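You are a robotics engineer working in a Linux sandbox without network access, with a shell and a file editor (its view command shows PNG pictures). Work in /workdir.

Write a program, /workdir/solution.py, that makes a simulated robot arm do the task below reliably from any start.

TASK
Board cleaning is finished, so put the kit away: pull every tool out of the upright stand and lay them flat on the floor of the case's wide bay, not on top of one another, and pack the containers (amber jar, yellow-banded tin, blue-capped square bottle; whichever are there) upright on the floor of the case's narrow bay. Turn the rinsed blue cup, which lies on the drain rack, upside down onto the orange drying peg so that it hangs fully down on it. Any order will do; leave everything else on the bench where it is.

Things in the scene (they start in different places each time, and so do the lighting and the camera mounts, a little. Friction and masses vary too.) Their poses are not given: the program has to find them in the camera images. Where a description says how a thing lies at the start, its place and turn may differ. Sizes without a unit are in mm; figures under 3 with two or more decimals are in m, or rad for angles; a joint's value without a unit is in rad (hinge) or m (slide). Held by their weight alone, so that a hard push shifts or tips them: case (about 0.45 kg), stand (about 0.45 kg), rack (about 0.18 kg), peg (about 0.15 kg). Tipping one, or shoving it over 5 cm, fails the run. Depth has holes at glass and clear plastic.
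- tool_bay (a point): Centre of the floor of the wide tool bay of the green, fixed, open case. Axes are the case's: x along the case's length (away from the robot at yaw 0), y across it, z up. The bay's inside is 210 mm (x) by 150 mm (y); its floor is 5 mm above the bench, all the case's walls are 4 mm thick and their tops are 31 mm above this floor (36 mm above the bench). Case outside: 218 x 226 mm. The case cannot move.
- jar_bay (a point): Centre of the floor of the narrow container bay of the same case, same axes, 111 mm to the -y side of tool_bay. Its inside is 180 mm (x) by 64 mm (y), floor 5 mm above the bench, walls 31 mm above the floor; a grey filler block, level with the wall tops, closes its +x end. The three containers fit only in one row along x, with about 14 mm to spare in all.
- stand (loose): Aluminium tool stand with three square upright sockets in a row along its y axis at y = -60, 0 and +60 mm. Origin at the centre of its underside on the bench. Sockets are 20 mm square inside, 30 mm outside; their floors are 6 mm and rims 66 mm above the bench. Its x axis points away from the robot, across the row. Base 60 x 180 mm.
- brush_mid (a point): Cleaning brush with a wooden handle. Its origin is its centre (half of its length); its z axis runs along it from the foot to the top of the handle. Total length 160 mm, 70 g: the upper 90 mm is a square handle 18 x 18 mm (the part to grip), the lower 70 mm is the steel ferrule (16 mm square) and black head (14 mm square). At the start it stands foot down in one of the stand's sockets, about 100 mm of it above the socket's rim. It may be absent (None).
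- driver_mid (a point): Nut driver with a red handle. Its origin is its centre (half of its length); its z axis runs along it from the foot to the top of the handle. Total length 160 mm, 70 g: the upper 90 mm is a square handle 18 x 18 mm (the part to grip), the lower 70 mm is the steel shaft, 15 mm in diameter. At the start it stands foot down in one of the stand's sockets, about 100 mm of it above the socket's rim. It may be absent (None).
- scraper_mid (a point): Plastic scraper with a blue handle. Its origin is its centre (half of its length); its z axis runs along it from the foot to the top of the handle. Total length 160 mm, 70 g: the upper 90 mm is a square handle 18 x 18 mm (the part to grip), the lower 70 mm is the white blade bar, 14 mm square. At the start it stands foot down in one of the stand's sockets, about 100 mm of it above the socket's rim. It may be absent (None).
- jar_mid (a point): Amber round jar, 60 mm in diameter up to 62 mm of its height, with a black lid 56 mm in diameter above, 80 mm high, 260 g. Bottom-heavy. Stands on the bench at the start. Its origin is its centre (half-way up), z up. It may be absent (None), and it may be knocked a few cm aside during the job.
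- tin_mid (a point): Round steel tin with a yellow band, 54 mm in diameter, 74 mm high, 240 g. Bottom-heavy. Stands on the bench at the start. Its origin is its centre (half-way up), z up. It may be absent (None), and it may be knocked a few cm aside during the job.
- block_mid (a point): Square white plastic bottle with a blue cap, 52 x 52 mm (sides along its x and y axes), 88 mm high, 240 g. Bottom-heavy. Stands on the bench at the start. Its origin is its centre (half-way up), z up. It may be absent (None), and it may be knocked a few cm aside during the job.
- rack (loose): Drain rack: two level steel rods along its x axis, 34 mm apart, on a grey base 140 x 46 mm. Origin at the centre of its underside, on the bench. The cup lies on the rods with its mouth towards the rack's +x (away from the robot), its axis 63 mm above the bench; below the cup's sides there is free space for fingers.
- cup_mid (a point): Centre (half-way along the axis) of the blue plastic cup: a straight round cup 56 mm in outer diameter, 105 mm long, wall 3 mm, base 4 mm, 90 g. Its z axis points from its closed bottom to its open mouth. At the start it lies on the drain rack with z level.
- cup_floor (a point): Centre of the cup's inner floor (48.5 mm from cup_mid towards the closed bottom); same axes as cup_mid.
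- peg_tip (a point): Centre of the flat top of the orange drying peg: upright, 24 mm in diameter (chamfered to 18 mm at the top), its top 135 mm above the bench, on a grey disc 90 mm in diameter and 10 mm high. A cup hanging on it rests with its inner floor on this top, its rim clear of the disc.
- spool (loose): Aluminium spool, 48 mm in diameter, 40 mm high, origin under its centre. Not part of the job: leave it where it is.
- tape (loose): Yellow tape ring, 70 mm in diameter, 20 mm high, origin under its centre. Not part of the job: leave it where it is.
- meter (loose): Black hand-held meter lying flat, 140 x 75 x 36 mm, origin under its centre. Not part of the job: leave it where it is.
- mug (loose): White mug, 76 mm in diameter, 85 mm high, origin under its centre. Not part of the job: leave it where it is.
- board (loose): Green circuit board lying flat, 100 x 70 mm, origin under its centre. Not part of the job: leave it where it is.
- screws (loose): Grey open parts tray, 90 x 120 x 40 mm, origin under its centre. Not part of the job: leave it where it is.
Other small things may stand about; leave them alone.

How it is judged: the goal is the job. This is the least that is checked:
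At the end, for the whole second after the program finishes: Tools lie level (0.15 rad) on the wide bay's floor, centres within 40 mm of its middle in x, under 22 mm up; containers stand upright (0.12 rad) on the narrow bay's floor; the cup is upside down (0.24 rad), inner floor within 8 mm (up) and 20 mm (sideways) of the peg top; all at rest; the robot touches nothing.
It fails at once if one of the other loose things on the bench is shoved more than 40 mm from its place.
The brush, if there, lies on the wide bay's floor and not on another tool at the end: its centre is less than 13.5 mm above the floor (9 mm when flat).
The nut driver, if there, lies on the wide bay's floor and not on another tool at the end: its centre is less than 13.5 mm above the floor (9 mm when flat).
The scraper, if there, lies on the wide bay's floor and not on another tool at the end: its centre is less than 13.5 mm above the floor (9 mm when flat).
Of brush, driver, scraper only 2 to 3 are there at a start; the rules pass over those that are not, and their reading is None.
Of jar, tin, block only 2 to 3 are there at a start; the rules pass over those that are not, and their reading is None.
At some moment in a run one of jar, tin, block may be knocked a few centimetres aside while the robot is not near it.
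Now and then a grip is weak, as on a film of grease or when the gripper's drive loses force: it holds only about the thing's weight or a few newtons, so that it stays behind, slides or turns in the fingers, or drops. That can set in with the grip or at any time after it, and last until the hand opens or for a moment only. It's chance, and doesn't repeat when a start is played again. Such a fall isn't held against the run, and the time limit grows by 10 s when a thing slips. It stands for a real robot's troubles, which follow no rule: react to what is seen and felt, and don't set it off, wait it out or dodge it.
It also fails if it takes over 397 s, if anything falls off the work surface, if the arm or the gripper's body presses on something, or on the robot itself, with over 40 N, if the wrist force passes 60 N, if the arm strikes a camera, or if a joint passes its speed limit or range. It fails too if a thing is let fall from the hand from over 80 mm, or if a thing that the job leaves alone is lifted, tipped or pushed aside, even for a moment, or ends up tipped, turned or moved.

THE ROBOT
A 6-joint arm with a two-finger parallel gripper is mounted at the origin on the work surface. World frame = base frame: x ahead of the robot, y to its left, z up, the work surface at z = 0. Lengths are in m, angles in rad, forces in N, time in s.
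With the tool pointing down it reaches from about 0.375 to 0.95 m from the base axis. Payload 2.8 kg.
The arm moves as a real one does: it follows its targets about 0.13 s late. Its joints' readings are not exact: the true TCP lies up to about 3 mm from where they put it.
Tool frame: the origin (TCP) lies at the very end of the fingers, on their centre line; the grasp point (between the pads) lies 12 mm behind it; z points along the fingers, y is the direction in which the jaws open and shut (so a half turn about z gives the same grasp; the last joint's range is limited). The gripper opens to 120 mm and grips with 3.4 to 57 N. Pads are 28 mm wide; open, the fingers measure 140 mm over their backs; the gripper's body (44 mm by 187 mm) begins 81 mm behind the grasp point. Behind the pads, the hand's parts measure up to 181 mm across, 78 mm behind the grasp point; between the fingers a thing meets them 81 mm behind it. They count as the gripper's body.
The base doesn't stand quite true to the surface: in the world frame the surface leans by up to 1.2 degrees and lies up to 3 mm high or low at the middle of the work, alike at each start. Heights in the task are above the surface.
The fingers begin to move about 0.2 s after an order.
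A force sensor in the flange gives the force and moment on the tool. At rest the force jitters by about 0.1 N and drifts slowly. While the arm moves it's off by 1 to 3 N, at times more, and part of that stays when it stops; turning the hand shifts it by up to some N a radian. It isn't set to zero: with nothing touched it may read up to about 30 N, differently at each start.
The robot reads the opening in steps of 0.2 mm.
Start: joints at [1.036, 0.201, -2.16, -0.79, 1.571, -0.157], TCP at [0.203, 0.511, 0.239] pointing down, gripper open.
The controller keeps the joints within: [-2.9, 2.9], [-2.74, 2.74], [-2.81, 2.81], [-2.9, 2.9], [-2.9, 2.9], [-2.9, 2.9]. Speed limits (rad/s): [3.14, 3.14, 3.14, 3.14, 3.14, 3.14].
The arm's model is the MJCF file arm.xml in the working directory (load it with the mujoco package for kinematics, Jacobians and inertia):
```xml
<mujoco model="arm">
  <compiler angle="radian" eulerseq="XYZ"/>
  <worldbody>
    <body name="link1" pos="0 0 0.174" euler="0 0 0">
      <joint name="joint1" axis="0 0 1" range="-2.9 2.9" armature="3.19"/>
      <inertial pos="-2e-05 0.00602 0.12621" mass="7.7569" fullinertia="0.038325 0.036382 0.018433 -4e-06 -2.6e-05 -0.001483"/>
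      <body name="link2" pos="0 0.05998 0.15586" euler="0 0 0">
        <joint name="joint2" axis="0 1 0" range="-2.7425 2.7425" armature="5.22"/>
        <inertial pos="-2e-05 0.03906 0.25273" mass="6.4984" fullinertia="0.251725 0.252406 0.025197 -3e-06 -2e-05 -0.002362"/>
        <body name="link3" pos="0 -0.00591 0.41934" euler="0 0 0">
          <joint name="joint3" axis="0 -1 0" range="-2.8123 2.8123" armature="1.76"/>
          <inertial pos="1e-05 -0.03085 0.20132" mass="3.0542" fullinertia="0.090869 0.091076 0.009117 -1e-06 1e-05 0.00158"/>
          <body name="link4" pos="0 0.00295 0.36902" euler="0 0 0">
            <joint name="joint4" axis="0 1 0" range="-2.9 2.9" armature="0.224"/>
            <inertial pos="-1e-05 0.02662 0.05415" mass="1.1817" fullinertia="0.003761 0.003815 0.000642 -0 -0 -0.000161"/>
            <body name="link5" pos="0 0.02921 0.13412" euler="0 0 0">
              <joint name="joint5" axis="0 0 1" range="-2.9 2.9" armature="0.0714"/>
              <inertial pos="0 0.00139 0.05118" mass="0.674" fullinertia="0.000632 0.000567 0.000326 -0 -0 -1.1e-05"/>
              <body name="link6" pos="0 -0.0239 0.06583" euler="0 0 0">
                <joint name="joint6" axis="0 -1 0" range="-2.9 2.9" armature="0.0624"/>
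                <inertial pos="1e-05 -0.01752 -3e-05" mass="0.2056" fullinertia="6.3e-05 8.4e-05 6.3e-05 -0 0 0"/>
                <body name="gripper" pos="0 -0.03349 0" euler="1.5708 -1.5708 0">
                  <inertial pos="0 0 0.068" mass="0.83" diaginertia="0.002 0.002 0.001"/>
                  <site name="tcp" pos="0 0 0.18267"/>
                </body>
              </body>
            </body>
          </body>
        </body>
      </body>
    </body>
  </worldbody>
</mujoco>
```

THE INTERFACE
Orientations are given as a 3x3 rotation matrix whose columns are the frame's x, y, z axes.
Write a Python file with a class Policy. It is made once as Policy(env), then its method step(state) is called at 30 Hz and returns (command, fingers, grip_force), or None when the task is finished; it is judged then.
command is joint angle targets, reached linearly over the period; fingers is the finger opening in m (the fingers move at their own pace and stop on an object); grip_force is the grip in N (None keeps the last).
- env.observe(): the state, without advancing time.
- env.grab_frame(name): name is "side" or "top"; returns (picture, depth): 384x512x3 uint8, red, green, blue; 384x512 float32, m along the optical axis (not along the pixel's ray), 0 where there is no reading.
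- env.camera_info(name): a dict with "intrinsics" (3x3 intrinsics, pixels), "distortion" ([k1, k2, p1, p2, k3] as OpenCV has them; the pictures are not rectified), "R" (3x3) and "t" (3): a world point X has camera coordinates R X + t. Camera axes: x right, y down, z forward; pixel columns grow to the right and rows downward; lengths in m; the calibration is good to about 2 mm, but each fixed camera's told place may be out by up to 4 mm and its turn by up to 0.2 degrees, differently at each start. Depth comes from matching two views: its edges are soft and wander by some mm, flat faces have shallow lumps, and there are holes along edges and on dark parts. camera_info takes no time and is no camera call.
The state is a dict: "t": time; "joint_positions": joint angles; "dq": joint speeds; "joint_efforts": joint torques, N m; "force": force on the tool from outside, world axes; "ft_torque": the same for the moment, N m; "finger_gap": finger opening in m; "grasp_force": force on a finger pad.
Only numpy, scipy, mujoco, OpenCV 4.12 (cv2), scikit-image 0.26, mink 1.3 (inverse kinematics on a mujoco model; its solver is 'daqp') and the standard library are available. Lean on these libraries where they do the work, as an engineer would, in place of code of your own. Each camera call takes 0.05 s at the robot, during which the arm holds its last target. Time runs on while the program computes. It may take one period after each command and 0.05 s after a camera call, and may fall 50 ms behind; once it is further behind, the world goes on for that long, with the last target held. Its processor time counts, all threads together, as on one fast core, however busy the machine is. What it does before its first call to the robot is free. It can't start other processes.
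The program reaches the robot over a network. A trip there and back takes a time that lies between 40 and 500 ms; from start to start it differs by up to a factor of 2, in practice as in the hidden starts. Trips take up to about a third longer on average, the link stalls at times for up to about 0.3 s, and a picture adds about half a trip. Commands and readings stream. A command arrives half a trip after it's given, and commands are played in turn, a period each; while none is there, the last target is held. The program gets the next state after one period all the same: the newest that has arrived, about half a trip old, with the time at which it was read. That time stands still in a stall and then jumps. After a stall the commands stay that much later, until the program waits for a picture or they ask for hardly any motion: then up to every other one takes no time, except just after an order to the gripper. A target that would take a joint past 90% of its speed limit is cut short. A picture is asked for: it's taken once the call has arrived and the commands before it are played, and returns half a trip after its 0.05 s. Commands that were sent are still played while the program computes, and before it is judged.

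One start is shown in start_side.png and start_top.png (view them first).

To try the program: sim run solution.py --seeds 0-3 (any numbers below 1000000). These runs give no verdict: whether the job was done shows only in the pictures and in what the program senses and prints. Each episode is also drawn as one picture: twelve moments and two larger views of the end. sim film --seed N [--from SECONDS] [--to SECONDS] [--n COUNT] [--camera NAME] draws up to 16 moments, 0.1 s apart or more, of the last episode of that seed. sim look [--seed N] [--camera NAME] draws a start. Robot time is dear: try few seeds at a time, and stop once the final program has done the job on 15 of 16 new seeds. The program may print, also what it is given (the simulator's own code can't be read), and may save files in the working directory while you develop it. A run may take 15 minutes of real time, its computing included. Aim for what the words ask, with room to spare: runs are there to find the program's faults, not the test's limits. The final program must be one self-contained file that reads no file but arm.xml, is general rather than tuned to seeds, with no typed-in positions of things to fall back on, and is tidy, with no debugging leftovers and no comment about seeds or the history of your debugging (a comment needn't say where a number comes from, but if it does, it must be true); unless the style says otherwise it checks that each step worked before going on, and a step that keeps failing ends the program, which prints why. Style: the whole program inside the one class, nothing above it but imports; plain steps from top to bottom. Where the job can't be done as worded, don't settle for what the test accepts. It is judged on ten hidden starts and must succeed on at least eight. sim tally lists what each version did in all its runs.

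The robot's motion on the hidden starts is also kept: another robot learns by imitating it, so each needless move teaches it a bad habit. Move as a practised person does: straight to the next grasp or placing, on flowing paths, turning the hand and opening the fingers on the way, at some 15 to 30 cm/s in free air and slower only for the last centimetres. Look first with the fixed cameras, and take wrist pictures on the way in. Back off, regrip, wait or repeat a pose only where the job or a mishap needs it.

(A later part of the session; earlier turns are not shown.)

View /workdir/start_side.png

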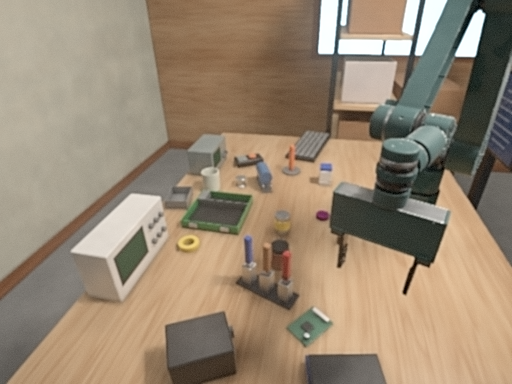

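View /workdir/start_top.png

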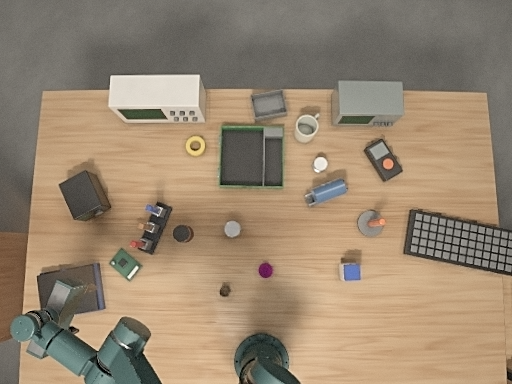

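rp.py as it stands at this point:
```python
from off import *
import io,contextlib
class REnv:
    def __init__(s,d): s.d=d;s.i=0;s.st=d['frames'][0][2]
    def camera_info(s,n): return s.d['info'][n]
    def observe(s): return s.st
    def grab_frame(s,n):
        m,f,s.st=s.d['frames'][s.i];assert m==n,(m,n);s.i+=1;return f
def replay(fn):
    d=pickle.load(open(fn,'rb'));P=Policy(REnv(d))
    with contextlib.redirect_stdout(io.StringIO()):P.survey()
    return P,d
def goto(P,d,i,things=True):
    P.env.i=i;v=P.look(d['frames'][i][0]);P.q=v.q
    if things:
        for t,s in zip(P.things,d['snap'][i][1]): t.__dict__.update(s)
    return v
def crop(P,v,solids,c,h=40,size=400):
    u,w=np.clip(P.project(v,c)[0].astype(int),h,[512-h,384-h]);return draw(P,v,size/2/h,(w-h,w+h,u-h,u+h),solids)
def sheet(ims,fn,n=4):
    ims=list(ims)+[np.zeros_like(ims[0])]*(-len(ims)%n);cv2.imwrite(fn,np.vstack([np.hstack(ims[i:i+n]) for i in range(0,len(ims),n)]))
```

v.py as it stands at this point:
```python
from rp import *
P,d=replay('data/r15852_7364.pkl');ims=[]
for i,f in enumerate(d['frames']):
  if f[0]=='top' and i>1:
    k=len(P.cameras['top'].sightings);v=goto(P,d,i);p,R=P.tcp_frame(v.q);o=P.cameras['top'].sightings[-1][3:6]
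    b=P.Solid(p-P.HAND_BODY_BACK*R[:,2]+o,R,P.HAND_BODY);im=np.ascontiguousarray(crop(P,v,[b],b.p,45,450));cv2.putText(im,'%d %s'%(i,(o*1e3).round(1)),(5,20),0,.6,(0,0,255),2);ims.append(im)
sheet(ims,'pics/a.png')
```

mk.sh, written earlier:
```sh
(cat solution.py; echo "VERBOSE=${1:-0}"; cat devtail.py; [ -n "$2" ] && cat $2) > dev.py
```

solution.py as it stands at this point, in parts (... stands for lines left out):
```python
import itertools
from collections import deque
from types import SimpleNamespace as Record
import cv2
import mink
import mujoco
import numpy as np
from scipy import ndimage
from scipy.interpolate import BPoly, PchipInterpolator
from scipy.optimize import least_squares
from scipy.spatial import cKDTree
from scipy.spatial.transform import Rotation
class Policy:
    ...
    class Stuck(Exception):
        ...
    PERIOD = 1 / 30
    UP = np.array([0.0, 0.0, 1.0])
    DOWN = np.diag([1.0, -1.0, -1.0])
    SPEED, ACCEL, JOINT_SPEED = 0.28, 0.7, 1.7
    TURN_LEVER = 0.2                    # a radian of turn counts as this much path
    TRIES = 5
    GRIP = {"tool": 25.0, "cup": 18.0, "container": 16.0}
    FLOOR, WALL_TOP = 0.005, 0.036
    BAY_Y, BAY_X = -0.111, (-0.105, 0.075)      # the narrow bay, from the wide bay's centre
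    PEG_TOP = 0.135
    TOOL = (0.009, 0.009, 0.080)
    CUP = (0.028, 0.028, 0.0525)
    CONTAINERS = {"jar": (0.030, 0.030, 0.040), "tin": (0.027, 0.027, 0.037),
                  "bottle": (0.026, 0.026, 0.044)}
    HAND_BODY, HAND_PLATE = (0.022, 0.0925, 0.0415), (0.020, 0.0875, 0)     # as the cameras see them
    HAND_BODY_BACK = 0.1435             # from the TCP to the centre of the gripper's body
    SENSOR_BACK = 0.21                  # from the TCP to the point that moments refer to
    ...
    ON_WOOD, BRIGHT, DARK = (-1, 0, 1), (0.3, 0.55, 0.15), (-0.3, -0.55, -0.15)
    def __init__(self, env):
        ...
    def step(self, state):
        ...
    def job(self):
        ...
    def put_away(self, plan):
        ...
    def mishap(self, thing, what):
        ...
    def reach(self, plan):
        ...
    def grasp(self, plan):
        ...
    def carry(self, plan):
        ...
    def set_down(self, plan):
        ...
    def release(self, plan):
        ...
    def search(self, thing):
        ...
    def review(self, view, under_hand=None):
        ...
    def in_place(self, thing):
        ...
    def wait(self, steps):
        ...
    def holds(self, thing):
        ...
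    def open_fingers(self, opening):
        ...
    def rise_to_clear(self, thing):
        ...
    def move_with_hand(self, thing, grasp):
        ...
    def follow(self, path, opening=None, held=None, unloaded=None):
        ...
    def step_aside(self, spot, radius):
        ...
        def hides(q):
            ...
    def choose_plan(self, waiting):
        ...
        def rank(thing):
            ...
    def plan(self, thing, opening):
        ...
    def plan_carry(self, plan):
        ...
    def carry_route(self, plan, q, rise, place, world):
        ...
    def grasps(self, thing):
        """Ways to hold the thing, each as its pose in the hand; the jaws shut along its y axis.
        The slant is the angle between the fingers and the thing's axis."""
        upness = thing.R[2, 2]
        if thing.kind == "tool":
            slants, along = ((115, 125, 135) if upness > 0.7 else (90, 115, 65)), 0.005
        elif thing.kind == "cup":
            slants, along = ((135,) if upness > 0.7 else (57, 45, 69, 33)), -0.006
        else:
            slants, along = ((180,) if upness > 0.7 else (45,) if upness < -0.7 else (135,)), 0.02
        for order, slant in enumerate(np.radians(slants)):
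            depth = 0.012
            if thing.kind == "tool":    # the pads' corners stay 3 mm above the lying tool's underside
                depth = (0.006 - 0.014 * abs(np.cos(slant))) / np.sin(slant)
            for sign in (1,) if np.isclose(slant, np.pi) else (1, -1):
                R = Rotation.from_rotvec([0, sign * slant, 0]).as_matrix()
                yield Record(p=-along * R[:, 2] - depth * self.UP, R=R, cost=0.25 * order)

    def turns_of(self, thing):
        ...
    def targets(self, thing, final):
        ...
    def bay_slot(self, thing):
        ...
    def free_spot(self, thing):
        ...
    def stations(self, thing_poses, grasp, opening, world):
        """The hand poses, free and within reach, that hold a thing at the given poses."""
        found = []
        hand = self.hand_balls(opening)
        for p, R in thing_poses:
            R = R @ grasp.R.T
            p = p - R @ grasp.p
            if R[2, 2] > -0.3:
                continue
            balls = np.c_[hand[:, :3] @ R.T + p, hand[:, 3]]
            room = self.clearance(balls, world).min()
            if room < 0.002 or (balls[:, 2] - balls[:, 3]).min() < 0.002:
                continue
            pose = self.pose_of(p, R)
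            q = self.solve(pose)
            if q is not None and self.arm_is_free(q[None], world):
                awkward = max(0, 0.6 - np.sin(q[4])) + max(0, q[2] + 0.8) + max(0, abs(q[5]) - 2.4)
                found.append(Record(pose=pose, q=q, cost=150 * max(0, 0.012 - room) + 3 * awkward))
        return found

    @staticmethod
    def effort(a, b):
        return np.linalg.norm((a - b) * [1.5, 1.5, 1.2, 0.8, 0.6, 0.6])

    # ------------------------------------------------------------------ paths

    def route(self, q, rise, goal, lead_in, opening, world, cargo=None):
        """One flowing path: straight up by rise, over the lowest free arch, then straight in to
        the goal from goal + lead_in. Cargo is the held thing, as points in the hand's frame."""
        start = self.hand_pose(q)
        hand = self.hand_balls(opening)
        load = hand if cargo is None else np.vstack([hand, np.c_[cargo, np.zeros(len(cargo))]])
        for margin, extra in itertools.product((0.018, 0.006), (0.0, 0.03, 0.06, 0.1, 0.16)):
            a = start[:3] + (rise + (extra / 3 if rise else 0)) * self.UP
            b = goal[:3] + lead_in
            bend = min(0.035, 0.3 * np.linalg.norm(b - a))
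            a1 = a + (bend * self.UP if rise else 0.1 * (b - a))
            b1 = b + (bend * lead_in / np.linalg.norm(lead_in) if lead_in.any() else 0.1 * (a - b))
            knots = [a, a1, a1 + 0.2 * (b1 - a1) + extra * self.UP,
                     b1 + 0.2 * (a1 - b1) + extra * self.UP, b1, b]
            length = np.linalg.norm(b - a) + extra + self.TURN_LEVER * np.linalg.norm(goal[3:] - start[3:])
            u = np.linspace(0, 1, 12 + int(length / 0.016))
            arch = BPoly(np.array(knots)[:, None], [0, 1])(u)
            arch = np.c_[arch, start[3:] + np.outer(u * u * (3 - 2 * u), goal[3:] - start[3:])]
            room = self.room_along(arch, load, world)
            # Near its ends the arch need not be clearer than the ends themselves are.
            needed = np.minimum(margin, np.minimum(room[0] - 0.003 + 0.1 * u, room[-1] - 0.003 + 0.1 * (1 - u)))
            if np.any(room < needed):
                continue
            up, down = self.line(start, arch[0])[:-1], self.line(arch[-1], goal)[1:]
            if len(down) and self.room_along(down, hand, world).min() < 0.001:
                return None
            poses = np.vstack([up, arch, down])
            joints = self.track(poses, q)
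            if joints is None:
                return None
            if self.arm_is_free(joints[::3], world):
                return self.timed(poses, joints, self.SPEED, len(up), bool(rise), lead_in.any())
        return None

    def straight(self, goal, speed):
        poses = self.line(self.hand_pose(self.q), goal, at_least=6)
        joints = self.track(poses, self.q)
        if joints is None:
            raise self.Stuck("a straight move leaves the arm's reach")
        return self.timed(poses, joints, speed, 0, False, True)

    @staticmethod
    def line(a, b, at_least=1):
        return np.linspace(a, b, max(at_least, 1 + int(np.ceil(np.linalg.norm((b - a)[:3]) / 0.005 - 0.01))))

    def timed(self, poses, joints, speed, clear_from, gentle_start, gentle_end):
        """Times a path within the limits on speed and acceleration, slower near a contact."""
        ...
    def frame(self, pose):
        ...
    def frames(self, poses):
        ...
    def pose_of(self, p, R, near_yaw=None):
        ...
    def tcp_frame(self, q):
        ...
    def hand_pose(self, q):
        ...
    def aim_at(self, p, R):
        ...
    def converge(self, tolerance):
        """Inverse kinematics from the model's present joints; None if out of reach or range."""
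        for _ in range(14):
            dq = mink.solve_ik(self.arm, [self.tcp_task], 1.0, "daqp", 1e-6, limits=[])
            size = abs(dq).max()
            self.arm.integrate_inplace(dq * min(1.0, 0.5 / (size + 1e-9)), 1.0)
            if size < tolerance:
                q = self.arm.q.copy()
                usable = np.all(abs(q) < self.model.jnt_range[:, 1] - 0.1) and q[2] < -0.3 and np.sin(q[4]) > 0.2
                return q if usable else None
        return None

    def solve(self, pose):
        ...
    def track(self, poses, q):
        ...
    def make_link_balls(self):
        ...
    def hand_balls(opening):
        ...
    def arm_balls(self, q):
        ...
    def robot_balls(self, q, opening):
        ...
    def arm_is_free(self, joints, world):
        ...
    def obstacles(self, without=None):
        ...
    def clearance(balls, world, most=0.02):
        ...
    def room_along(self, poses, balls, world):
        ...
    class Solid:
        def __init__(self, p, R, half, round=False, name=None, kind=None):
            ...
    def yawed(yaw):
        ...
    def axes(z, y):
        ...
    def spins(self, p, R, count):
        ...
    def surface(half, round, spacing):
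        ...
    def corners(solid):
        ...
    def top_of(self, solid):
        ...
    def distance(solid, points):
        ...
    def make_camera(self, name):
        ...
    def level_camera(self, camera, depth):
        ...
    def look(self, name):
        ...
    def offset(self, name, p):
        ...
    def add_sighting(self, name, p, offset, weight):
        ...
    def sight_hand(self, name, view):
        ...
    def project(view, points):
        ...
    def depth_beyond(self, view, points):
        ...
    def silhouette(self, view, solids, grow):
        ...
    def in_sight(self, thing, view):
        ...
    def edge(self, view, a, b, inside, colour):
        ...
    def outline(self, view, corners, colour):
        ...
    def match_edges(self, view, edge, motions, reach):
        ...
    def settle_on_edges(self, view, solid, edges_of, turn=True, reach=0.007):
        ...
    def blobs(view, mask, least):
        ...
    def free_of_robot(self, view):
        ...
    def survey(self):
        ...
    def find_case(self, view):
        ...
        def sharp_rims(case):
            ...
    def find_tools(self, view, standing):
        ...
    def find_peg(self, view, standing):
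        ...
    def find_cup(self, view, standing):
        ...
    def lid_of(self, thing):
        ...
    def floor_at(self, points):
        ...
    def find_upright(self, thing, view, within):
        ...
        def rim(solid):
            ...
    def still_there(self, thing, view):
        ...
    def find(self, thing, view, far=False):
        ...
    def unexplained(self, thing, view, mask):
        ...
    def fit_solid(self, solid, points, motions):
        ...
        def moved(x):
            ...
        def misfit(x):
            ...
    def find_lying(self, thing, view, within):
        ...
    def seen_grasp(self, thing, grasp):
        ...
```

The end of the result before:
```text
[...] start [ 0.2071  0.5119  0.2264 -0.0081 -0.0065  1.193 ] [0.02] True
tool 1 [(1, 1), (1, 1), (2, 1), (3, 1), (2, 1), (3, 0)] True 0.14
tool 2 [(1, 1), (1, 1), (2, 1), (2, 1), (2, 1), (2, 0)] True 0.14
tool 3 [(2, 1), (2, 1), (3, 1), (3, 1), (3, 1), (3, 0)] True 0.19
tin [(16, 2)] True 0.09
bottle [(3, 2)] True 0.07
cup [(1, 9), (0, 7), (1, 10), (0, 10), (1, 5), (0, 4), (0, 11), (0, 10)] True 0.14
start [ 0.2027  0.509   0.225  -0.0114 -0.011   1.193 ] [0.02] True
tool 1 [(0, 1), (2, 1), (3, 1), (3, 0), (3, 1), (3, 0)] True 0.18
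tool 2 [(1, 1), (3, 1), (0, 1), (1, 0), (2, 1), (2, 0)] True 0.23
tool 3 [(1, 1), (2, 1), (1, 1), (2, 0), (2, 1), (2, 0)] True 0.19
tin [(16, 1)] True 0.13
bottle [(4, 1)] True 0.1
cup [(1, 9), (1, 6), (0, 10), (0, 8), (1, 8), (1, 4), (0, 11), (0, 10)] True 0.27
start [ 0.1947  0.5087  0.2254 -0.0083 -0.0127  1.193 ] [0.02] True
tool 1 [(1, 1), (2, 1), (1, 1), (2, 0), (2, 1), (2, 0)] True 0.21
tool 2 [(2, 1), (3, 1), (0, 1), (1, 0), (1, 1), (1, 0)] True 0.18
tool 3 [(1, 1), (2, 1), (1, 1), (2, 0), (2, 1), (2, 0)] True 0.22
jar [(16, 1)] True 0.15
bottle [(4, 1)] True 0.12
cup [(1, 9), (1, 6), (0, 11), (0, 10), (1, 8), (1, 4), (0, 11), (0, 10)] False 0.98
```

```bash
cd /workdir; python - <<'E'
exec(open('ed.py').read()) if False else None
open('ed.py','w').write('''s=open('solution.py').read()
def rep(a,b):
    global s
    assert s.count(a)>=1,a
    s=s.replace(a,b)
def between(a,b,new):
    global s
    i=s.index(a);j=s.index(b,i);s=s[:i]+new+s[j:]
def save(): open('solution.py','w').write(s)
''')
exec(open('ed.py').read())
between("    def route(self","    def straight(",'''    def route(self, q, rise, goal, lead_in, opening, world, cargo=None):
        """One flowing path: straight up by rise, over the lowest free arch, then straight in to
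        the goal from goal + lead_in. Cargo is the held thing, as points in the hand's frame."""
        start = self.hand_pose(q)
        hand = self.hand_balls(opening)
        load = hand if cargo is None else np.vstack([hand, np.c_[cargo, np.zeros(len(cargo))]])
        down = self.line(goal + np.r_[lead_in, 0, 0, 0], goal)
        if self.room_along(down[::2], hand, world).min() < 0.001:
            return None
        for arch in self.free_arches(start, rise, down[0], lead_in, load, world):
            up = self.line(start, arch[0])[:-1]
            poses = np.vstack([up, arch, down[1:]])
            joints = self.track(poses, q)
            if joints is None:
                return None
            if self.arm_is_free(joints[len(up) + 3::3], world):
                return self.timed(poses, joints, self.SPEED, len(up), rise > 0, lead_in.any())
        return None

    def free_arches(self, start, rise, end, lead_in, load, world):
        """Arches on which the hand and its load touch nothing: the roomy ones first, from low to high."""
        tight = []
        for extra in (0.0, 0.03, 0.06, 0.1, 0.15, 0.22):
            a, b = start[:3] + (rise + extra / 4 * (rise > 0)) * self.UP, end[:3]
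            bend = min(0.035, 0.3 * np.linalg.norm(b - a))
            a1 = a + (bend * self.UP if rise else 0.05 * (b - a))
            b1 = b + (bend * lead_in / np.linalg.norm(lead_in) if lead_in.any() else 0.05 * (a - b))
            knots = [a, a1, a1 + 0.15 * (b1 - a1) + extra * self.UP, b1 + 0.15 * (a1 - b1) + extra * self.UP, b1, b]
            length = np.linalg.norm(b - a) + extra + self.TURN_LEVER * np.linalg.norm(end[3:] - start[3:])
            u = np.linspace(0, 1, 12 + int(length / 0.016))
            arch = np.c_[BPoly(np.array(knots)[:, None], [0, 1])(u),
                         start[3:] + np.outer(u * u * (3 - 2 * u), end[3:] - start[3:])]
            room = self.room_along(arch, load, world)
            # Near its ends an arch need not be much clearer than the ends themselves are.
            ends = np.minimum(room[0] + 0.06 * u, room[-1] + 0.06 * (1 - u)) - 0.003
            if np.all(room >= np.minimum(0.018, ends)):
                yield arch
            elif np.all(room >= np.minimum(0.006, ends)):
                tight.append(arch)
        yield from tight

''')
rep("(57, 45, 69, 33))","(57, 69, 45, 78))")
rep("if R[2, 2] > -0.3:","if R[2, 2] > -0.15:")
save()
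E
cat > seq.py <<'E'
from rp import *
np.set_printoptions(precision=1)
def seq(d,i):
    P=Policy(Env(d))
    with contextlib.redirect_stdout(io.StringIO()):P.survey()
    out=[];T=0
    while True:
        w=[t for t in P.things if t.status=='waiting']
        if not w:break
        a=time.process_time()
        try:p=P.choose_plan(w)
        except P.Stuck as e: out.append('STUCK %s'%e);break
        a=time.process_time()-a;P.aim_checked=True
        P.q=p.pick.q;P.rise=p.lift;t=p.thing;t.status='held';b=time.process_time();c=P.plan_carry(p);b=time.process_time()-b
        if c is None: out.append('NOCARRY');break
        P.q=p.place.q;pp,R=P.frame(p.place.pose);t.p,t.R=pp+R@p.grasp.p,R@p.grasp.R;t.status='done';P.rise=P.rise_to_clear(t);P.opening=2*t.half[1]+.012
        out.append('%s %.0f/%.0f[%.2f %.2f|%.1f %.1f]'%(t.name[:4],*[np.degrees(np.linalg.norm(x.pose[3:5])) for x in(p.pick,p.place)],a,b,len(p.path.joints)/30,len(c.joints)/30))
    print(i,*out)
if __name__=='__main__':
  for i in map(int,sys.argv[1:]): seq(load(i),i)
E
export OMP_NUM_THREADS=1; python seq.py 0 1 2 3 4 5 6 7 8 9 10 11
```

```text
0 tool 55/35[0.14 0.05|3.7 3.7] tool 55/35[0.15 0.05|3.2 3.6] cup 33/57[0.26 0.07|2.7 3.5] bott 0/0[0.08 0.04|4.2 2.8] jar 0/0[0.09 0.04|2.7 2.9]
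1 tool 55/35[0.23 0.14|2.5 4.4] tool 45/45[0.15 0.05|2.9 3.7] cup 33/57[0.24 0.07|3.1 3.4] bott 0/0[0.08 0.05|2.7 3.4] tin 0/0[0.09 0.04|2.5 2.6] jar 0/0[0.10 0.04|2.9 3.1]
2 tool 55/35[0.26 0.17|2.8 4.5] tool 45/45[0.14 0.06|2.8 3.5] tool 65/25[0.15 0.05|3.0 3.6] cup 33/57[0.17 0.06|2.7 3.3] bott 0/0[0.10 0.06|4.6 4.4] jar 0/0[0.11 0.05|3.5 3.7]
3 tool 55/35[0.22 0.14|2.6 4.6] tool 55/35[0.14 0.05|3.0 3.7] tool 65/25[0.14 0.05|2.7 3.6] cup 33/57[0.24 0.07|2.8 3.4] tin 0/0[0.11 0.05|3.7 3.3] jar 0/0[0.09 0.04|2.5 2.6] bott 0/0[0.11 0.07|3.6 3.8]
4 tool 55/35[0.22 0.15|2.2 4.4] tool 55/35[0.15 0.05|3.5 3.9] tool 55/35[0.14 0.05|3.5 3.9] cup 33/57[0.16 0.06|2.9 3.3] tin 0/0[0.09 0.03|3.0 2.7] bott 0/0[0.11 0.07|3.9 4.2]
5 tool 55/35[0.14 0.05|2.9 3.8] tool 55/35[0.14 0.05|3.4 3.7] cup 21/69[0.13 0.06|2.9 3.2] tin 0/0[0.12 0.05|4.2 3.7] bott 0/0[0.08 0.05|3.5 3.8]
6 tool 55/35[0.17 0.08|2.8 4.1] tool 55/35[0.19 0.06|4.0 4.3] tool 65/25[0.15 0.05|3.0 3.7] cup 33/57[0.23 0.07|2.9 3.6] bott 0/0[0.15 0.13|3.1 4.0] jar 0/0[0.11 0.05|3.5 3.6] tin 0/0[0.11 0.05|3.7 3.9]
7 tool 55/35[0.21 0.12|2.7 4.7] tool 55/35[0.13 0.04|3.2 3.7] tool 65/25[0.13 0.05|2.9 3.6] cup 33/57[0.17 0.06|2.9 3.4] bott 0/0[0.08 0.04|4.7 3.2] jar 0/0[0.09 0.04|2.9 3.0] tin 0/0[0.10 0.04|3.4 3.6]
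8 tool 55/35[0.20 0.13|2.7 4.3] tool 55/35[0.13 0.04|2.8 3.5] tool 65/25[0.10 0.04|2.8 3.5] cup 33/57[0.30 0.09|3.1 3.4] bott 0/0[0.11 0.06|3.4 3.4] jar 0/0[0.16 0.05|4.0 4.1]
9 tool 55/35[0.23 0.14|3.7 4.3] tool 55/35[0.15 0.07|3.3 3.8] tool 55/35[0.18 0.06|3.4 3.8] cup 33/57[0.21 0.08|3.0 3.2] bott 0/0[0.11 0.05|4.1 3.1] tin 0/0[0.14 0.07|3.8 4.0]
10 tool 55/35[0.16 0.06|2.7 3.6] tool 65/25[0.17 0.06|2.7 3.7] tool 45/45[0.17 0.05|2.9 3.6] cup 21/69[0.25 0.08|3.2 3.3] bott 0/0[0.08 0.04|2.8 2.4] tin 0/0[0.12 0.04|2.7 2.9]
11 tool 55/35[0.20 0.10|2.9 4.1] tool 55/35[0.20 0.08|3.8 4.1] tool 55/35[0.19 0.07|3.8 4.1] cup 33/57[0.27 0.09|3.2 3.3] STUCK no free grasp for the jar, bottle
```

```bash
cd /workdir; export OMP_NUM_THREADS=1; cat > v.py <<'E'
from rp import *
np.set_printoptions(precision=3)
P=Policy(Env(load(11)));P.survey();w=P.obstacles()
for z in(.01,.05,.15,.25):
  for r in(.33,.35,.37,.39,.41,.43):
    q=P.solve(np.array([r*np.cos(-.3),r*np.sin(-.3),z,0,0,0]))
    if q is None: print(z,r,None);continue
    b=P.arm_balls(q);o=[]
    for A,B in((P.link_ids>=4,P.link_ids<=2),(P.link_ids==5,P.link_ids==3)):
        D=np.linalg.norm(b[A,None,:3]-b[None,B,:3],axis=2)-b[A,None,3]-b[None,B,3];o.append(D.min())
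    print(z,r,q,np.array(o),P.arm_is_free(q[None],w))
for t in P.things[3:5]:
    w,o=P.obstacles(),P.obstacles(t);op=2*t.half[1]+.032
    print(t.name,t.p,P.targets(t,True)[0][0],[(len(P.stations(P.turns_of(t),g,op,w)),len(P.stations(P.targets(t,True),g,op-.02,o))) for g in P.grasps(t)])
E
python v.py
```

```text
Found: tool 1, tool 2, tool 3, jar, bottle, cup
0.01 0.33 None
0.01 0.35 None
0.01 0.37 [-0.522  0.895 -2.695 -2.004  1.562 -0.522] [0.034 0.09 ] True
0.01 0.39 [-0.511  0.854 -2.643 -1.911  1.562 -0.511] [0.053 0.094] True
0.01 0.41 [-0.501  0.825 -2.591 -1.83   1.562 -0.5  ] [0.073 0.097] True
0.01 0.43 [-0.491  0.806 -2.538 -1.757  1.562 -0.491] [0.092 0.101] True
0.05 0.33 None
0.05 0.35 None
0.05 0.37 None
0.05 0.39 [-0.51   0.656 -2.67  -1.739  1.562 -0.51 ] [0.044 0.102] True
0.05 0.41 [-0.5    0.642 -2.615 -1.67   1.562 -0.5  ] [0.064 0.105] True
0.05 0.43 [-0.49   0.636 -2.56  -1.609  1.562 -0.49 ] [0.084 0.107] True
0.15 0.33 None
0.15 0.35 None
0.15 0.37 [-0.519  0.106 -2.69  -1.209  1.562 -0.519] [0.037 0.124] True
0.15 0.39 [-0.508  0.144 -2.638 -1.196  1.562 -0.508] [0.056 0.124] True
0.15 0.41 [-0.498  0.18  -2.586 -1.18   1.562 -0.498] [0.075 0.125] True
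0.15 0.43 [-0.489  0.215 -2.534 -1.162  1.562 -0.488] [0.094 0.126] True
0.25 0.33 [-0.542 -0.423 -2.605 -0.597  1.562 -0.542] [0.069 0.142] True
0.25 0.35 [-0.529 -0.346 -2.57  -0.638  1.562 -0.529] [0.081 0.141] True
0.25 0.37 [-0.516 -0.276 -2.533 -0.67   1.562 -0.516] [0.095 0.141] True
0.25 0.39 [-0.505 -0.212 -2.492 -0.694  1.562 -0.505] [0.11 0.14] True
0.25 0.41 [-0.496 -0.152 -2.45  -0.711  1.562 -0.495] [0.124 0.14 ] True
0.25 0.43 [-0.487 -0.096 -2.406 -0.723  1.562 -0.486] [0.137 0.139] True
jar [0.289 0.331 0.04 ] [ 0.46  -0.104  0.045] [(16, 1)]
bottle [0.421 0.246 0.044] [ 0.464 -0.104  0.049] [(4, 1)]
```

```bash
cd /workdir; export OMP_NUM_THREADS=1; python - <<'E'
exec(open('ed.py').read())
rep('''        tight = []
        for extra''','''        chord = np.linspace(start, end, 20)[:, :2]
        radius = np.linalg.norm(chord, axis=1)
        too_near = max(0.0, min(0.42, radius[0], radius[-1]) - radius.min())
        round_base = 2 * too_near * np.r_[chord[radius.argmin()] / radius.min(), 0]
        tight = []
        for extra''')
rep("            knots = [a, a1, a1 + 0.15 * (b1 - a1) + extra * self.UP, b1 + 0.15 * (a1 - b1) + extra * self.UP, b1, b]",
"            bulge = extra * self.UP + round_base\n            knots = [a, a1, a1 + 0.15 * (b1 - a1) + bulge, b1 + 0.15 * (a1 - b1) + bulge, b1, b]")
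rep("self.model.jnt_range[:, 1] - 0.1)","self.model.jnt_range[:, 1] - 0.04)")
rep("cost=0.25 * order","cost=0.35 * order")
save()
E
python seq.py 11 10 3; sh mk.sh 1; time sim run dev.py --seeds 0-2,11
```

```text
11 tool 55/35[0.21 0.12|2.9 4.1] tool 55/35[0.22 0.08|3.8 4.1] tool 55/35[0.21 0.08|3.8 4.1] cup 33/57[0.17 0.05|3.2 3.3] jar 0/0[0.58 0.07|5.5 3.6] bott 0/0[0.08 0.04|2.8 3.1]
10 tool 55/35[0.14 0.05|2.7 3.6] tool 65/25[0.14 0.05|2.7 3.7] tool 45/45[0.14 0.05|2.9 3.6] cup 33/57[0.21 0.06|3.2 3.5] bott 0/0[0.07 0.03|2.9 2.4] tin 0/0[0.10 0.04|2.7 3.0]
3 tool 55/35[0.21 0.13|2.6 4.6] tool 55/35[0.14 0.05|3.0 3.7] tool 65/25[0.14 0.04|2.7 3.6] cup 33/57[0.24 0.06|2.8 3.4] tin 0/0[0.11 0.05|3.8 3.3] jar 0/0[0.09 0.04|2.5 2.6] bott 0/0[0.10 0.07|3.6 3.8]
seed 0: ran (56.73 s, 1.22 s of it while the program computed)
  peaks (forces smoothed over 0.04 s; joint_speed as a share of its limit): {'wrist_N': 3.37, 'joint_speed': 0.35}
  printed:
      0.2    look 0 top [ 6.   3.8 -1.2]
      0.6    look 1 side [-0.8 -2.4 -2.5]
    Found: tool 1, tool 2, jar, bottle, cup
      0.6 PLAN tool 2 0.15s tilt 55/35 [ 0.1  1.1 -2.1 -1.9  2.5  2. ] [ 0.   1.3 -2.1 -2.4  1.5  0.1] True
      5.0    look 2 top [ 7.6  1.4 -3.8]
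      6.5    look 3 top [ 6.3 -0.5 -1.6]
     10.8    look 4 side [ -0.2  -3.5 -10.5]
     10.8    inhand [  2.4   7.1   1.5   3.3 169. ]
     12.3    look 5 top [ 8.9  2.4 -4. ]
     12.3    load at release [-0.  0.  1.]
     12.3 PLAN tool 1 0.17s tilt 55/35 [ 0.1  1.1 -1.9 -1.8  2.5  2. ] [ 0.1  1.2 -2.1 -2.4  1.4  0.2] True
     16.1    look 6 top [ 5.3 -1.  -0.6]
     16.1    find tool 2 placed -> done True [ 4.5 -0.8 -4.3] [ 1.  -0.1 -0. ]
     20.3    look 7 side [ 0.9 -2.8 -9.6]
     20.3    inhand [  0.5   2.7   0.9   2.9 190. ]
     21.9    look 8 top [ 8.2  0.3 -3.3]
     21.9    load at release [ 0.3 -0.1  1. ]
     21.9 PLAN cup 0.38s tilt 33/57 [-0.2  1.1 -2.3 -2.3  1.3  0.5] [-0.5  1.  -1.7 -1.1  0.6 -1.5] True
     25.4    look 9 top [ 7.  -1.1 -3.7]
     25.4    find tool 1 placed -> done True [ 6.1 -3.2 -3.5] [-1.   0.1  0. ]
     29.5    look 10 side [-5.  -6.8 -2.4]
     29.8    look 11 top [ 3.1 -3.8 -1.8]
     29.8    inhand [  1.7   0.2   2.7   2.7 182. ]
     32.3    look 12 top [ 3.1 -4.7 -3.1]
     32.3    load at release [-0.4  0.   1.5]
     32.3 PLAN bottle 0.08s tilt 0/0 [ 0.3  0.6 -2.5 -1.5  1.6  0.2] [-0.1  0.7 -2.  -1.2  1.6  0. ] True
     37.0    look 13 side [ 0.8 -2.8 -6. ]
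     38.5    look 14 top [ 6.6  0.9 -3.2]
     38.5    find cup placed -> done True [-0.2 -3.  -2.7] [-0.  0. -1.]
     43.4    look 15 top [ 6.1 -0.9 -4.2]
     43.4    load at release [-0.3 -0.2  2.9]
     43.4 PLAN jar 0.08s tilt 0/0 [-0.6  0.6 -2.5 -1.6  1.6 -0.1] [-0.1  0.7 -2.2 -1.3  1.6  0. ] True
     46.6    look 16 side [-1.1 -6.1 -9.4]
     48.2    look 17 top [ 3.9 -1.  -4.3]
     48.2    find bottle placed -> done True [-0.2 -1.5  0. ] [0. 0. 1.]
     53.1    look 18 top [ 5.8 -0.6 -4.3]
     53.1    load at release [0.4 0.2 3.1]
     55.2    look 19 top [ 6.6  0.5 -2.3]
     55.2    find jar placed -> done True [-30.7   1.3  -0. ] [0. 0. 1.]
    Everything is put away.
     55.2 END [('tool 1', 'done'), ('tool 2', 'done'), ('jar', 'done'), ('bottle', 'done'), ('cup', 'done')]
    /workdir/data/r16224_9198.pkl
seed 1: ran (65.24 s, 1.38 s of it while the program computed)
  peaks (forces smoothed over 0.04 s; joint_speed as a share of its limit): {'wrist_N': 16.7, 'joint_speed': 0.55}
  printed:
      0.2    look 0 top [-0.8  5.1  1.2]
      0.5    look 1 side [ 2.7 -1.7  1.5]
    Found: tool 1, tool 2, jar, tin, bottle, cup
      0.5 PLAN tool 2 0.24s tilt 55/35 [ 0.9  0.9 -2.2 -1.5  0.6 -1.6] [-0.   1.3 -2.2 -2.4  1.7 -0.1] True
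      3.8    look 2 top [-0.   6.1  1.1]
      5.4    look 3 top [1.1 5.2 0.4]
     10.4    look 4 side [ 6.3 -0.4 -7.4]
     10.4    inhand [  4.3   1.5   1.5   3.2 188. ]
     11.9    look 5 top [ 1.5  2.8 -1.4]
     11.9    find jar waiting -> waiting True [-0.9  4.3  0. ] [0. 0. 1.]
     11.9    load at release [ 0.2 -0.2  1.2]
     11.9 PLAN tool 1 0.19s tilt 45/45 [ 0.3  1.2 -2.3 -2.6  2.  -0.5] [ 0.1  1.  -1.2  0.2  1.6 -0. ] True
     15.5    look 6 top [ 0.8  7.3 -1. ]
     15.5    find tool 2 placed -> done True [ 4.8 -0.4 -4.3] [ 1.   0.1 -0. ]
     19.8    look 7 side [-0.5 -1.1  1.7]
     19.8    inhand [  2.7   1.7   3.5   3.  233. ]
     21.3    look 8 top [-3.   5.7 -1.9]
     21.3    load at release [-0.1  0.1  0.9]
     21.3 PLAN cup 0.35s tilt 33/57 [-0.3  1.1 -2.1 -2.1  1.3  0.5] [-0.5  0.9 -1.9 -1.2  0.6 -1.5] True
     25.1    look 9 top [-0.5  4.1 -2.7]
     25.1    find tool 1 placed -> done True [ 0.5  0.4 -3. ] [-1.  -0.1 -0. ]
     29.1    look 10 side None
     29.4    look 11 top [-3.   3.4 -1.5]
     29.4    inhand [  1.1   0.    1.7   2.4 172. ]
     31.8    look 12 top [-2.8  4.3 -2.6]
     31.8    load at release [-0.3  0.1  1.7]
     31.8 PLAN bottle 0.12s tilt 0/0 [-0.8  0.6 -2.4 -1.5  1.6 -1.6] [-0.1  0.8 -1.9 -1.1  1.6 -0.2] True
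     35.0    look 13 side [-2.1 -2.1 -4.7]
     36.6    look 14 top [-2.2  4.9 -3.2]
     36.6    find cup placed -> done True [ 2.  -2.7 -3.8] [-0. -0. -1.]
     42.1    look 15 top [-2.   5.3 -1.6]
     42.1    load at release [ 0.6 -0.4  2.9]
     42.1 PLAN tin 0.12s tilt 0/0 [ 0.   0.7 -2.6 -1.6  1.6 -0.1] [-0.1  0.7 -2.1 -1.2  1.6 -0.2] True
     45.1    look 16 side [ 1.5 -1.7 -5.1]
     46.7    look 17 top [-0.2  5.6 -2.2]
     46.7    find bottle placed -> done True [-3.6  1.9  0. ] [0. 0. 1.]
     51.4    look 18 top [-1.   5.6 -1.9]
     51.4    load at release [-0.4  0.5  2.5]
     51.4 PLAN jar 0.13s tilt 0/0 [ 0.5  0.6 -2.5 -1.5  1.6 -0.4] [-0.1  0.7 -2.3 -1.3  1.6 -0.2] True
     54.8    look 19 side [ 2.  -1.1 -2.2]
     56.4    look 20 top [-1.4  5.7 -1.5]
     56.4    find tin placed -> done True [-9.3  6.2  0. ] [0. 0. 1.]
     61.6    look 21 top [0.6 6.5 0.1]
     61.6    load at release [0.2 0.4 2.2]
     63.8    look 22 top [-0.7  5.  -0.6]
     63.8    find jar placed -> done True [-1.2 -2.6  0. ] [0. 0. 1.]
    Everything is put away.
     63.8 END [('tool 1', 'done'), ('tool 2', 'done'), ('jar', 'done'), ('tin', 'done'), ('bottle', 'done'), ('cup', 'done')]
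    /workdir/data/r16239_9192.pkl
seed 2: ran (68.55 s, 1.45 s of it while the program computed)
  peaks (forces smoothed over 0.04 s; joint_speed as a share of its limit): {'wrist_N': 4.68, 'joint_speed': 0.54}
  printed:
      0.2    look 0 top [5.5 0.8 1.4]
      0.5    look 1 side [5.2 2.8 1.5]
    Found: tool 1, tool 2, tool 3, jar, bottle, cup
      0.5 PLAN tool 3 0.30s tilt 55/35 [ 0.6  0.9 -1.7 -0.8  0.6 -1.3] [-0.3  1.2 -2.  -2.3  1.7 -0.2] True
      4.1    look 2 top [ 7.1 -1.3  3.8]
      5.6    look 3 top [ 7.8 -2.1  3.3]
     10.8    look 4 side [10.3  3.2 -2.1]
     10.8    inhand [  5.    4.9   2.1   3.5 136. ]
     12.3    look 5 top [ 6.6 -1.4  1.3]
     12.3    load at release [ 0.5 -0.   0.8]
     12.3 PLAN tool 1 0.15s tilt 45/45 [ 0.1  1.1 -2.  -2.3  1.8 -0.3] [-0.2  1.1 -1.   0.3  1.5 -0.1] True
     15.7    look 6 top [8.6 0.8 2.7]
     15.7    find tool 3 placed -> done True [ 6.5 -1.9 -4.2] [ 1.  -0.1 -0. ]
     19.8    look 7 side [4.  2.9 5.3]
     19.8    inhand [  4.    2.4   6.1   3.5 150. ]
     21.4    look 8 top [ 5.3 -1.1  3.7]
     21.4    load at release [0.2 0.3 1. ]
     21.4 PLAN tool 2 0.17s tilt 65/25 [-0.   0.9 -1.4  0.1  2.5  0.7] [-0.1  1.1 -2.  -2.   1.6 -0. ] True
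     24.9    look 9 top [ 3.6 -1.8  5.3]
     29.1    look 10 side [ 9.5  3.4 -0. ]
     29.1    inhand [  2.6   6.7   1.    3.9 200. ]
     30.6    look 11 top [ 7.2 -1.2  2.1]
     30.6    load at release [-1.  -0.1  1. ]
     30.6 PLAN cup 0.23s tilt 33/57 [-0.5  1.1 -2.  -2.1  1.6 -0. ] [-0.5  1.2 -1.9 -2.2  0.8 -2.4] True
     34.0    look 12 top [ 7.  -2.3  1.6]
     34.0    find tool 1 placed -> done True [ 1.9 -5.5 -4.8] [-1.   0.1 -0. ]
     34.0    find tool 2 placed -> done True [ 5.2 -0.3 -5.3] [-1.   0.1  0. ]
     38.0    look 13 side [ 6.6 -2.2  3.6]
     38.3    look 14 top [ 4.7 -2.8  3.2]
     38.3    inhand [  0.7   1.7   0.    2.1 242. ]
     40.7    look 15 top [ 5.4 -3.   3.4]
     40.7    load at release [-0.1 -0.1  0.8]
     40.7 PLAN bottle 0.11s tilt 0/0 [ 0.7  0.6 -2.6 -1.6  1.6 -0.7] [-0.4  0.8 -1.8 -1.   1.6 -0.3] True
     45.9    look 16 side [ 6.3  3.4 -1.2]
     47.5    look 17 top [5.9 0.1 0.6]
     47.5    find cup placed -> done True [ 2.3 -2.6 -5.4] [-0. -0. -1.]
     53.9    look 18 top [ 5.4 -0.3  1.9]
     53.9    load at release [ 0.1 -0.3  3.1]
     53.9 PLAN jar 0.12s tilt 0/0 [ 0.4  0.7 -2.2 -1.3  1.6 -0.1] [-0.4  0.7 -2.  -1.2  1.6 -0.3] True
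     57.9    look 19 side [ 7.   4.2 -1.5]
     59.5    look 20 top [7.  0.2 2.1]
     59.5    find bottle placed -> done True [-11.7   7.9   0. ] [0. 0. 1.]
     65.2    look 21 top [ 6.  -0.4  0.7]
     65.2    load at release [ 0.2 -0.3  3.4]
     67.1    look 22 top [ 5.5 -0.1  3.2]
     67.1    find jar placed -> done True [ 3.2  1.9 -0. ] [0. 0. 1.]
    Everything is put away.
     67.1 END [('tool 1', 'done'), ('tool 2', 'done'), ('tool 3', 'done'), ('jar', 'done'), ('bottle', 'done'), ('cup', 'done')]
    /workdir/data/r16247_9194.pkl
seed 11: ran (70.98 s, 1.4 s of it while the program computed)
  peaks (forces smoothed over 0.04 s; joint_speed as a share of its limit): {'wrist_N': 4.08, 'joint_speed': 0.54}
  printed:
      0.2    look 0 top [-3.  -1.   1.5]
      0.5    look 1 side [ 4.3 -2.1  2.8]
    Found: tool 1, tool 2, tool 3, jar, bottle, cup
      0.5 PLAN tool 3 0.20s tilt 55/35 [ 1.   0.8 -1.9 -0.7  0.7  2. ] [-0.2  0.7 -2.  -0.5  1.5 -0.1] True
      4.2    look 2 top [-2.  -2.3  1.2]
      5.7    look 3 top [-2.1 -2.5  1.9]
     10.3    look 4 side [ 5.1 -1.1  2.3]
     10.3    inhand [  0.5   4.7   1.2   3.6 182. ]
     11.9    look 5 top [-5.  -1.3 -0.8]
     11.9    load at release [ 0.3 -0.3  0.6]
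     11.9 PLAN tool 1 0.15s tilt 55/35 [ 0.2  0.7 -1.8 -0.3  2.4 -2.4] [-0.2  0.7 -2.  -0.4  1.5 -0. ] True
     16.4    look 6 top [-4.4 -0.4  1. ]
     16.4    find tool 3 placed -> done True [-1.6 -2.2 -3.8] [-1.   0.1 -0. ]
     21.0    look 7 side [ 4.9 -1.2  3. ]
     21.0    inhand [  4.6   4.1   2.    4.1 187. ]
     22.7    look 8 top [-4.8 -1.2 -0.6]
     22.7    load at release [ 0.5 -0.2  1.1]
     22.7 PLAN tool 2 0.20s tilt 55/35 [ 0.2  0.7 -1.9 -0.5  2.4 -2.3] [-0.1  0.7 -1.9 -0.4  1.6  0. ] True
     27.1    look 9 top [-4.4 -0.2  1.4]
     27.1    find tool 1 placed -> done True [ 3.3 -6.2 -4. ] [-1.   0.1 -0. ]
     31.8    look 10 side [ 5.1 -1.9  4.2]
     31.8    inhand [  1.1   0.7   3.8   4.9 198. ]
     33.4    look 11 top [-5.1 -1.4  0.5]
     33.4    find bottle waiting -> waiting True [50.4 19.8  0. ] [0. 0. 1.]
     33.4    load at release [-0.1 -0.2  1. ]
     33.4 PLAN cup 0.39s tilt 33/57 [-0.6  1.2 -2.5 -2.5  1.3  0.5] [-1.3  1.2 -2.3 -2.3  2.5  2.1] True
     37.2    look 12 top None
     37.2    find tool 2 placed -> done True [ 3.  -4.  -4.4] [ 1.  -0.1  0. ]
     41.0    look 13 side None
     41.3    look 14 top [-0.9 -2.   1.3]
     41.3    inhand [  1.9   2.    1.6   2.8 214. ]
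     43.8    look 15 top [-1.  -2.7 -0.1]
     43.8    load at release [-0.2 -0.2  1.2]
     43.8 PLAN bottle 0.11s tilt 0/0 [ 0.3  0.7 -2.3 -1.3  1.6  0.3] [-0.4  0.6 -2.4 -1.5  1.6 -0.3] True
     49.4    look 16 side [ 3.8 -1.3 -2.5]
     51.0    look 17 top [-2.3 -0.9  0.3]
     51.0    find cup placed -> done True [ 0.4 -3.6 -3.6] [ 0. -0. -1.]
     56.3    look 18 top [-2.4 -1.4 -0.3]
     56.3    load at release [ 0.3 -0.   3.2]
     56.3 PLAN jar 0.11s tilt 0/0 [ 0.6  0.6 -2.5 -1.6  1.6 -0.1] [-0.4  0.6 -2.6 -1.7  1.6 -0.3] True
     60.3    look 19 side [ 6.2 -1.6 -0.6]
     61.8    look 20 top [-2.7 -1.1 -0.5]
     61.8    find bottle placed -> done True [ 1.2  0.1 -0. ] [0. 0. 1.]
     67.5    look 21 top [-2.1 -1.3 -0.2]
     67.5    load at release [-0.2  0.2  2.5]
     69.5    look 22 top [-2.6 -1.2  1. ]
     69.5    find jar placed -> done True [0.6 1.5 0. ] [0. 0. 1.]
    Everything is put away.
     69.5 END [('tool 1', 'done'), ('tool 2', 'done'), ('tool 3', 'done'), ('jar', 'done'), ('bottle', 'done'), ('cup', 'done')]
    /workdir/data/r16254_9196.pkl
seed 0 drawn, picture: /workdir/pics/film_18_0.png
seed 1 drawn, picture: /workdir/pics/film_18_1.png
seed 2 drawn, picture: /workdir/pics/film_18_2.png
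seed 11 drawn, picture: /workdir/pics/film_18_11.png
4 run

real	2m33.116s
user	0m0.044s
sys	0m0.015s
```

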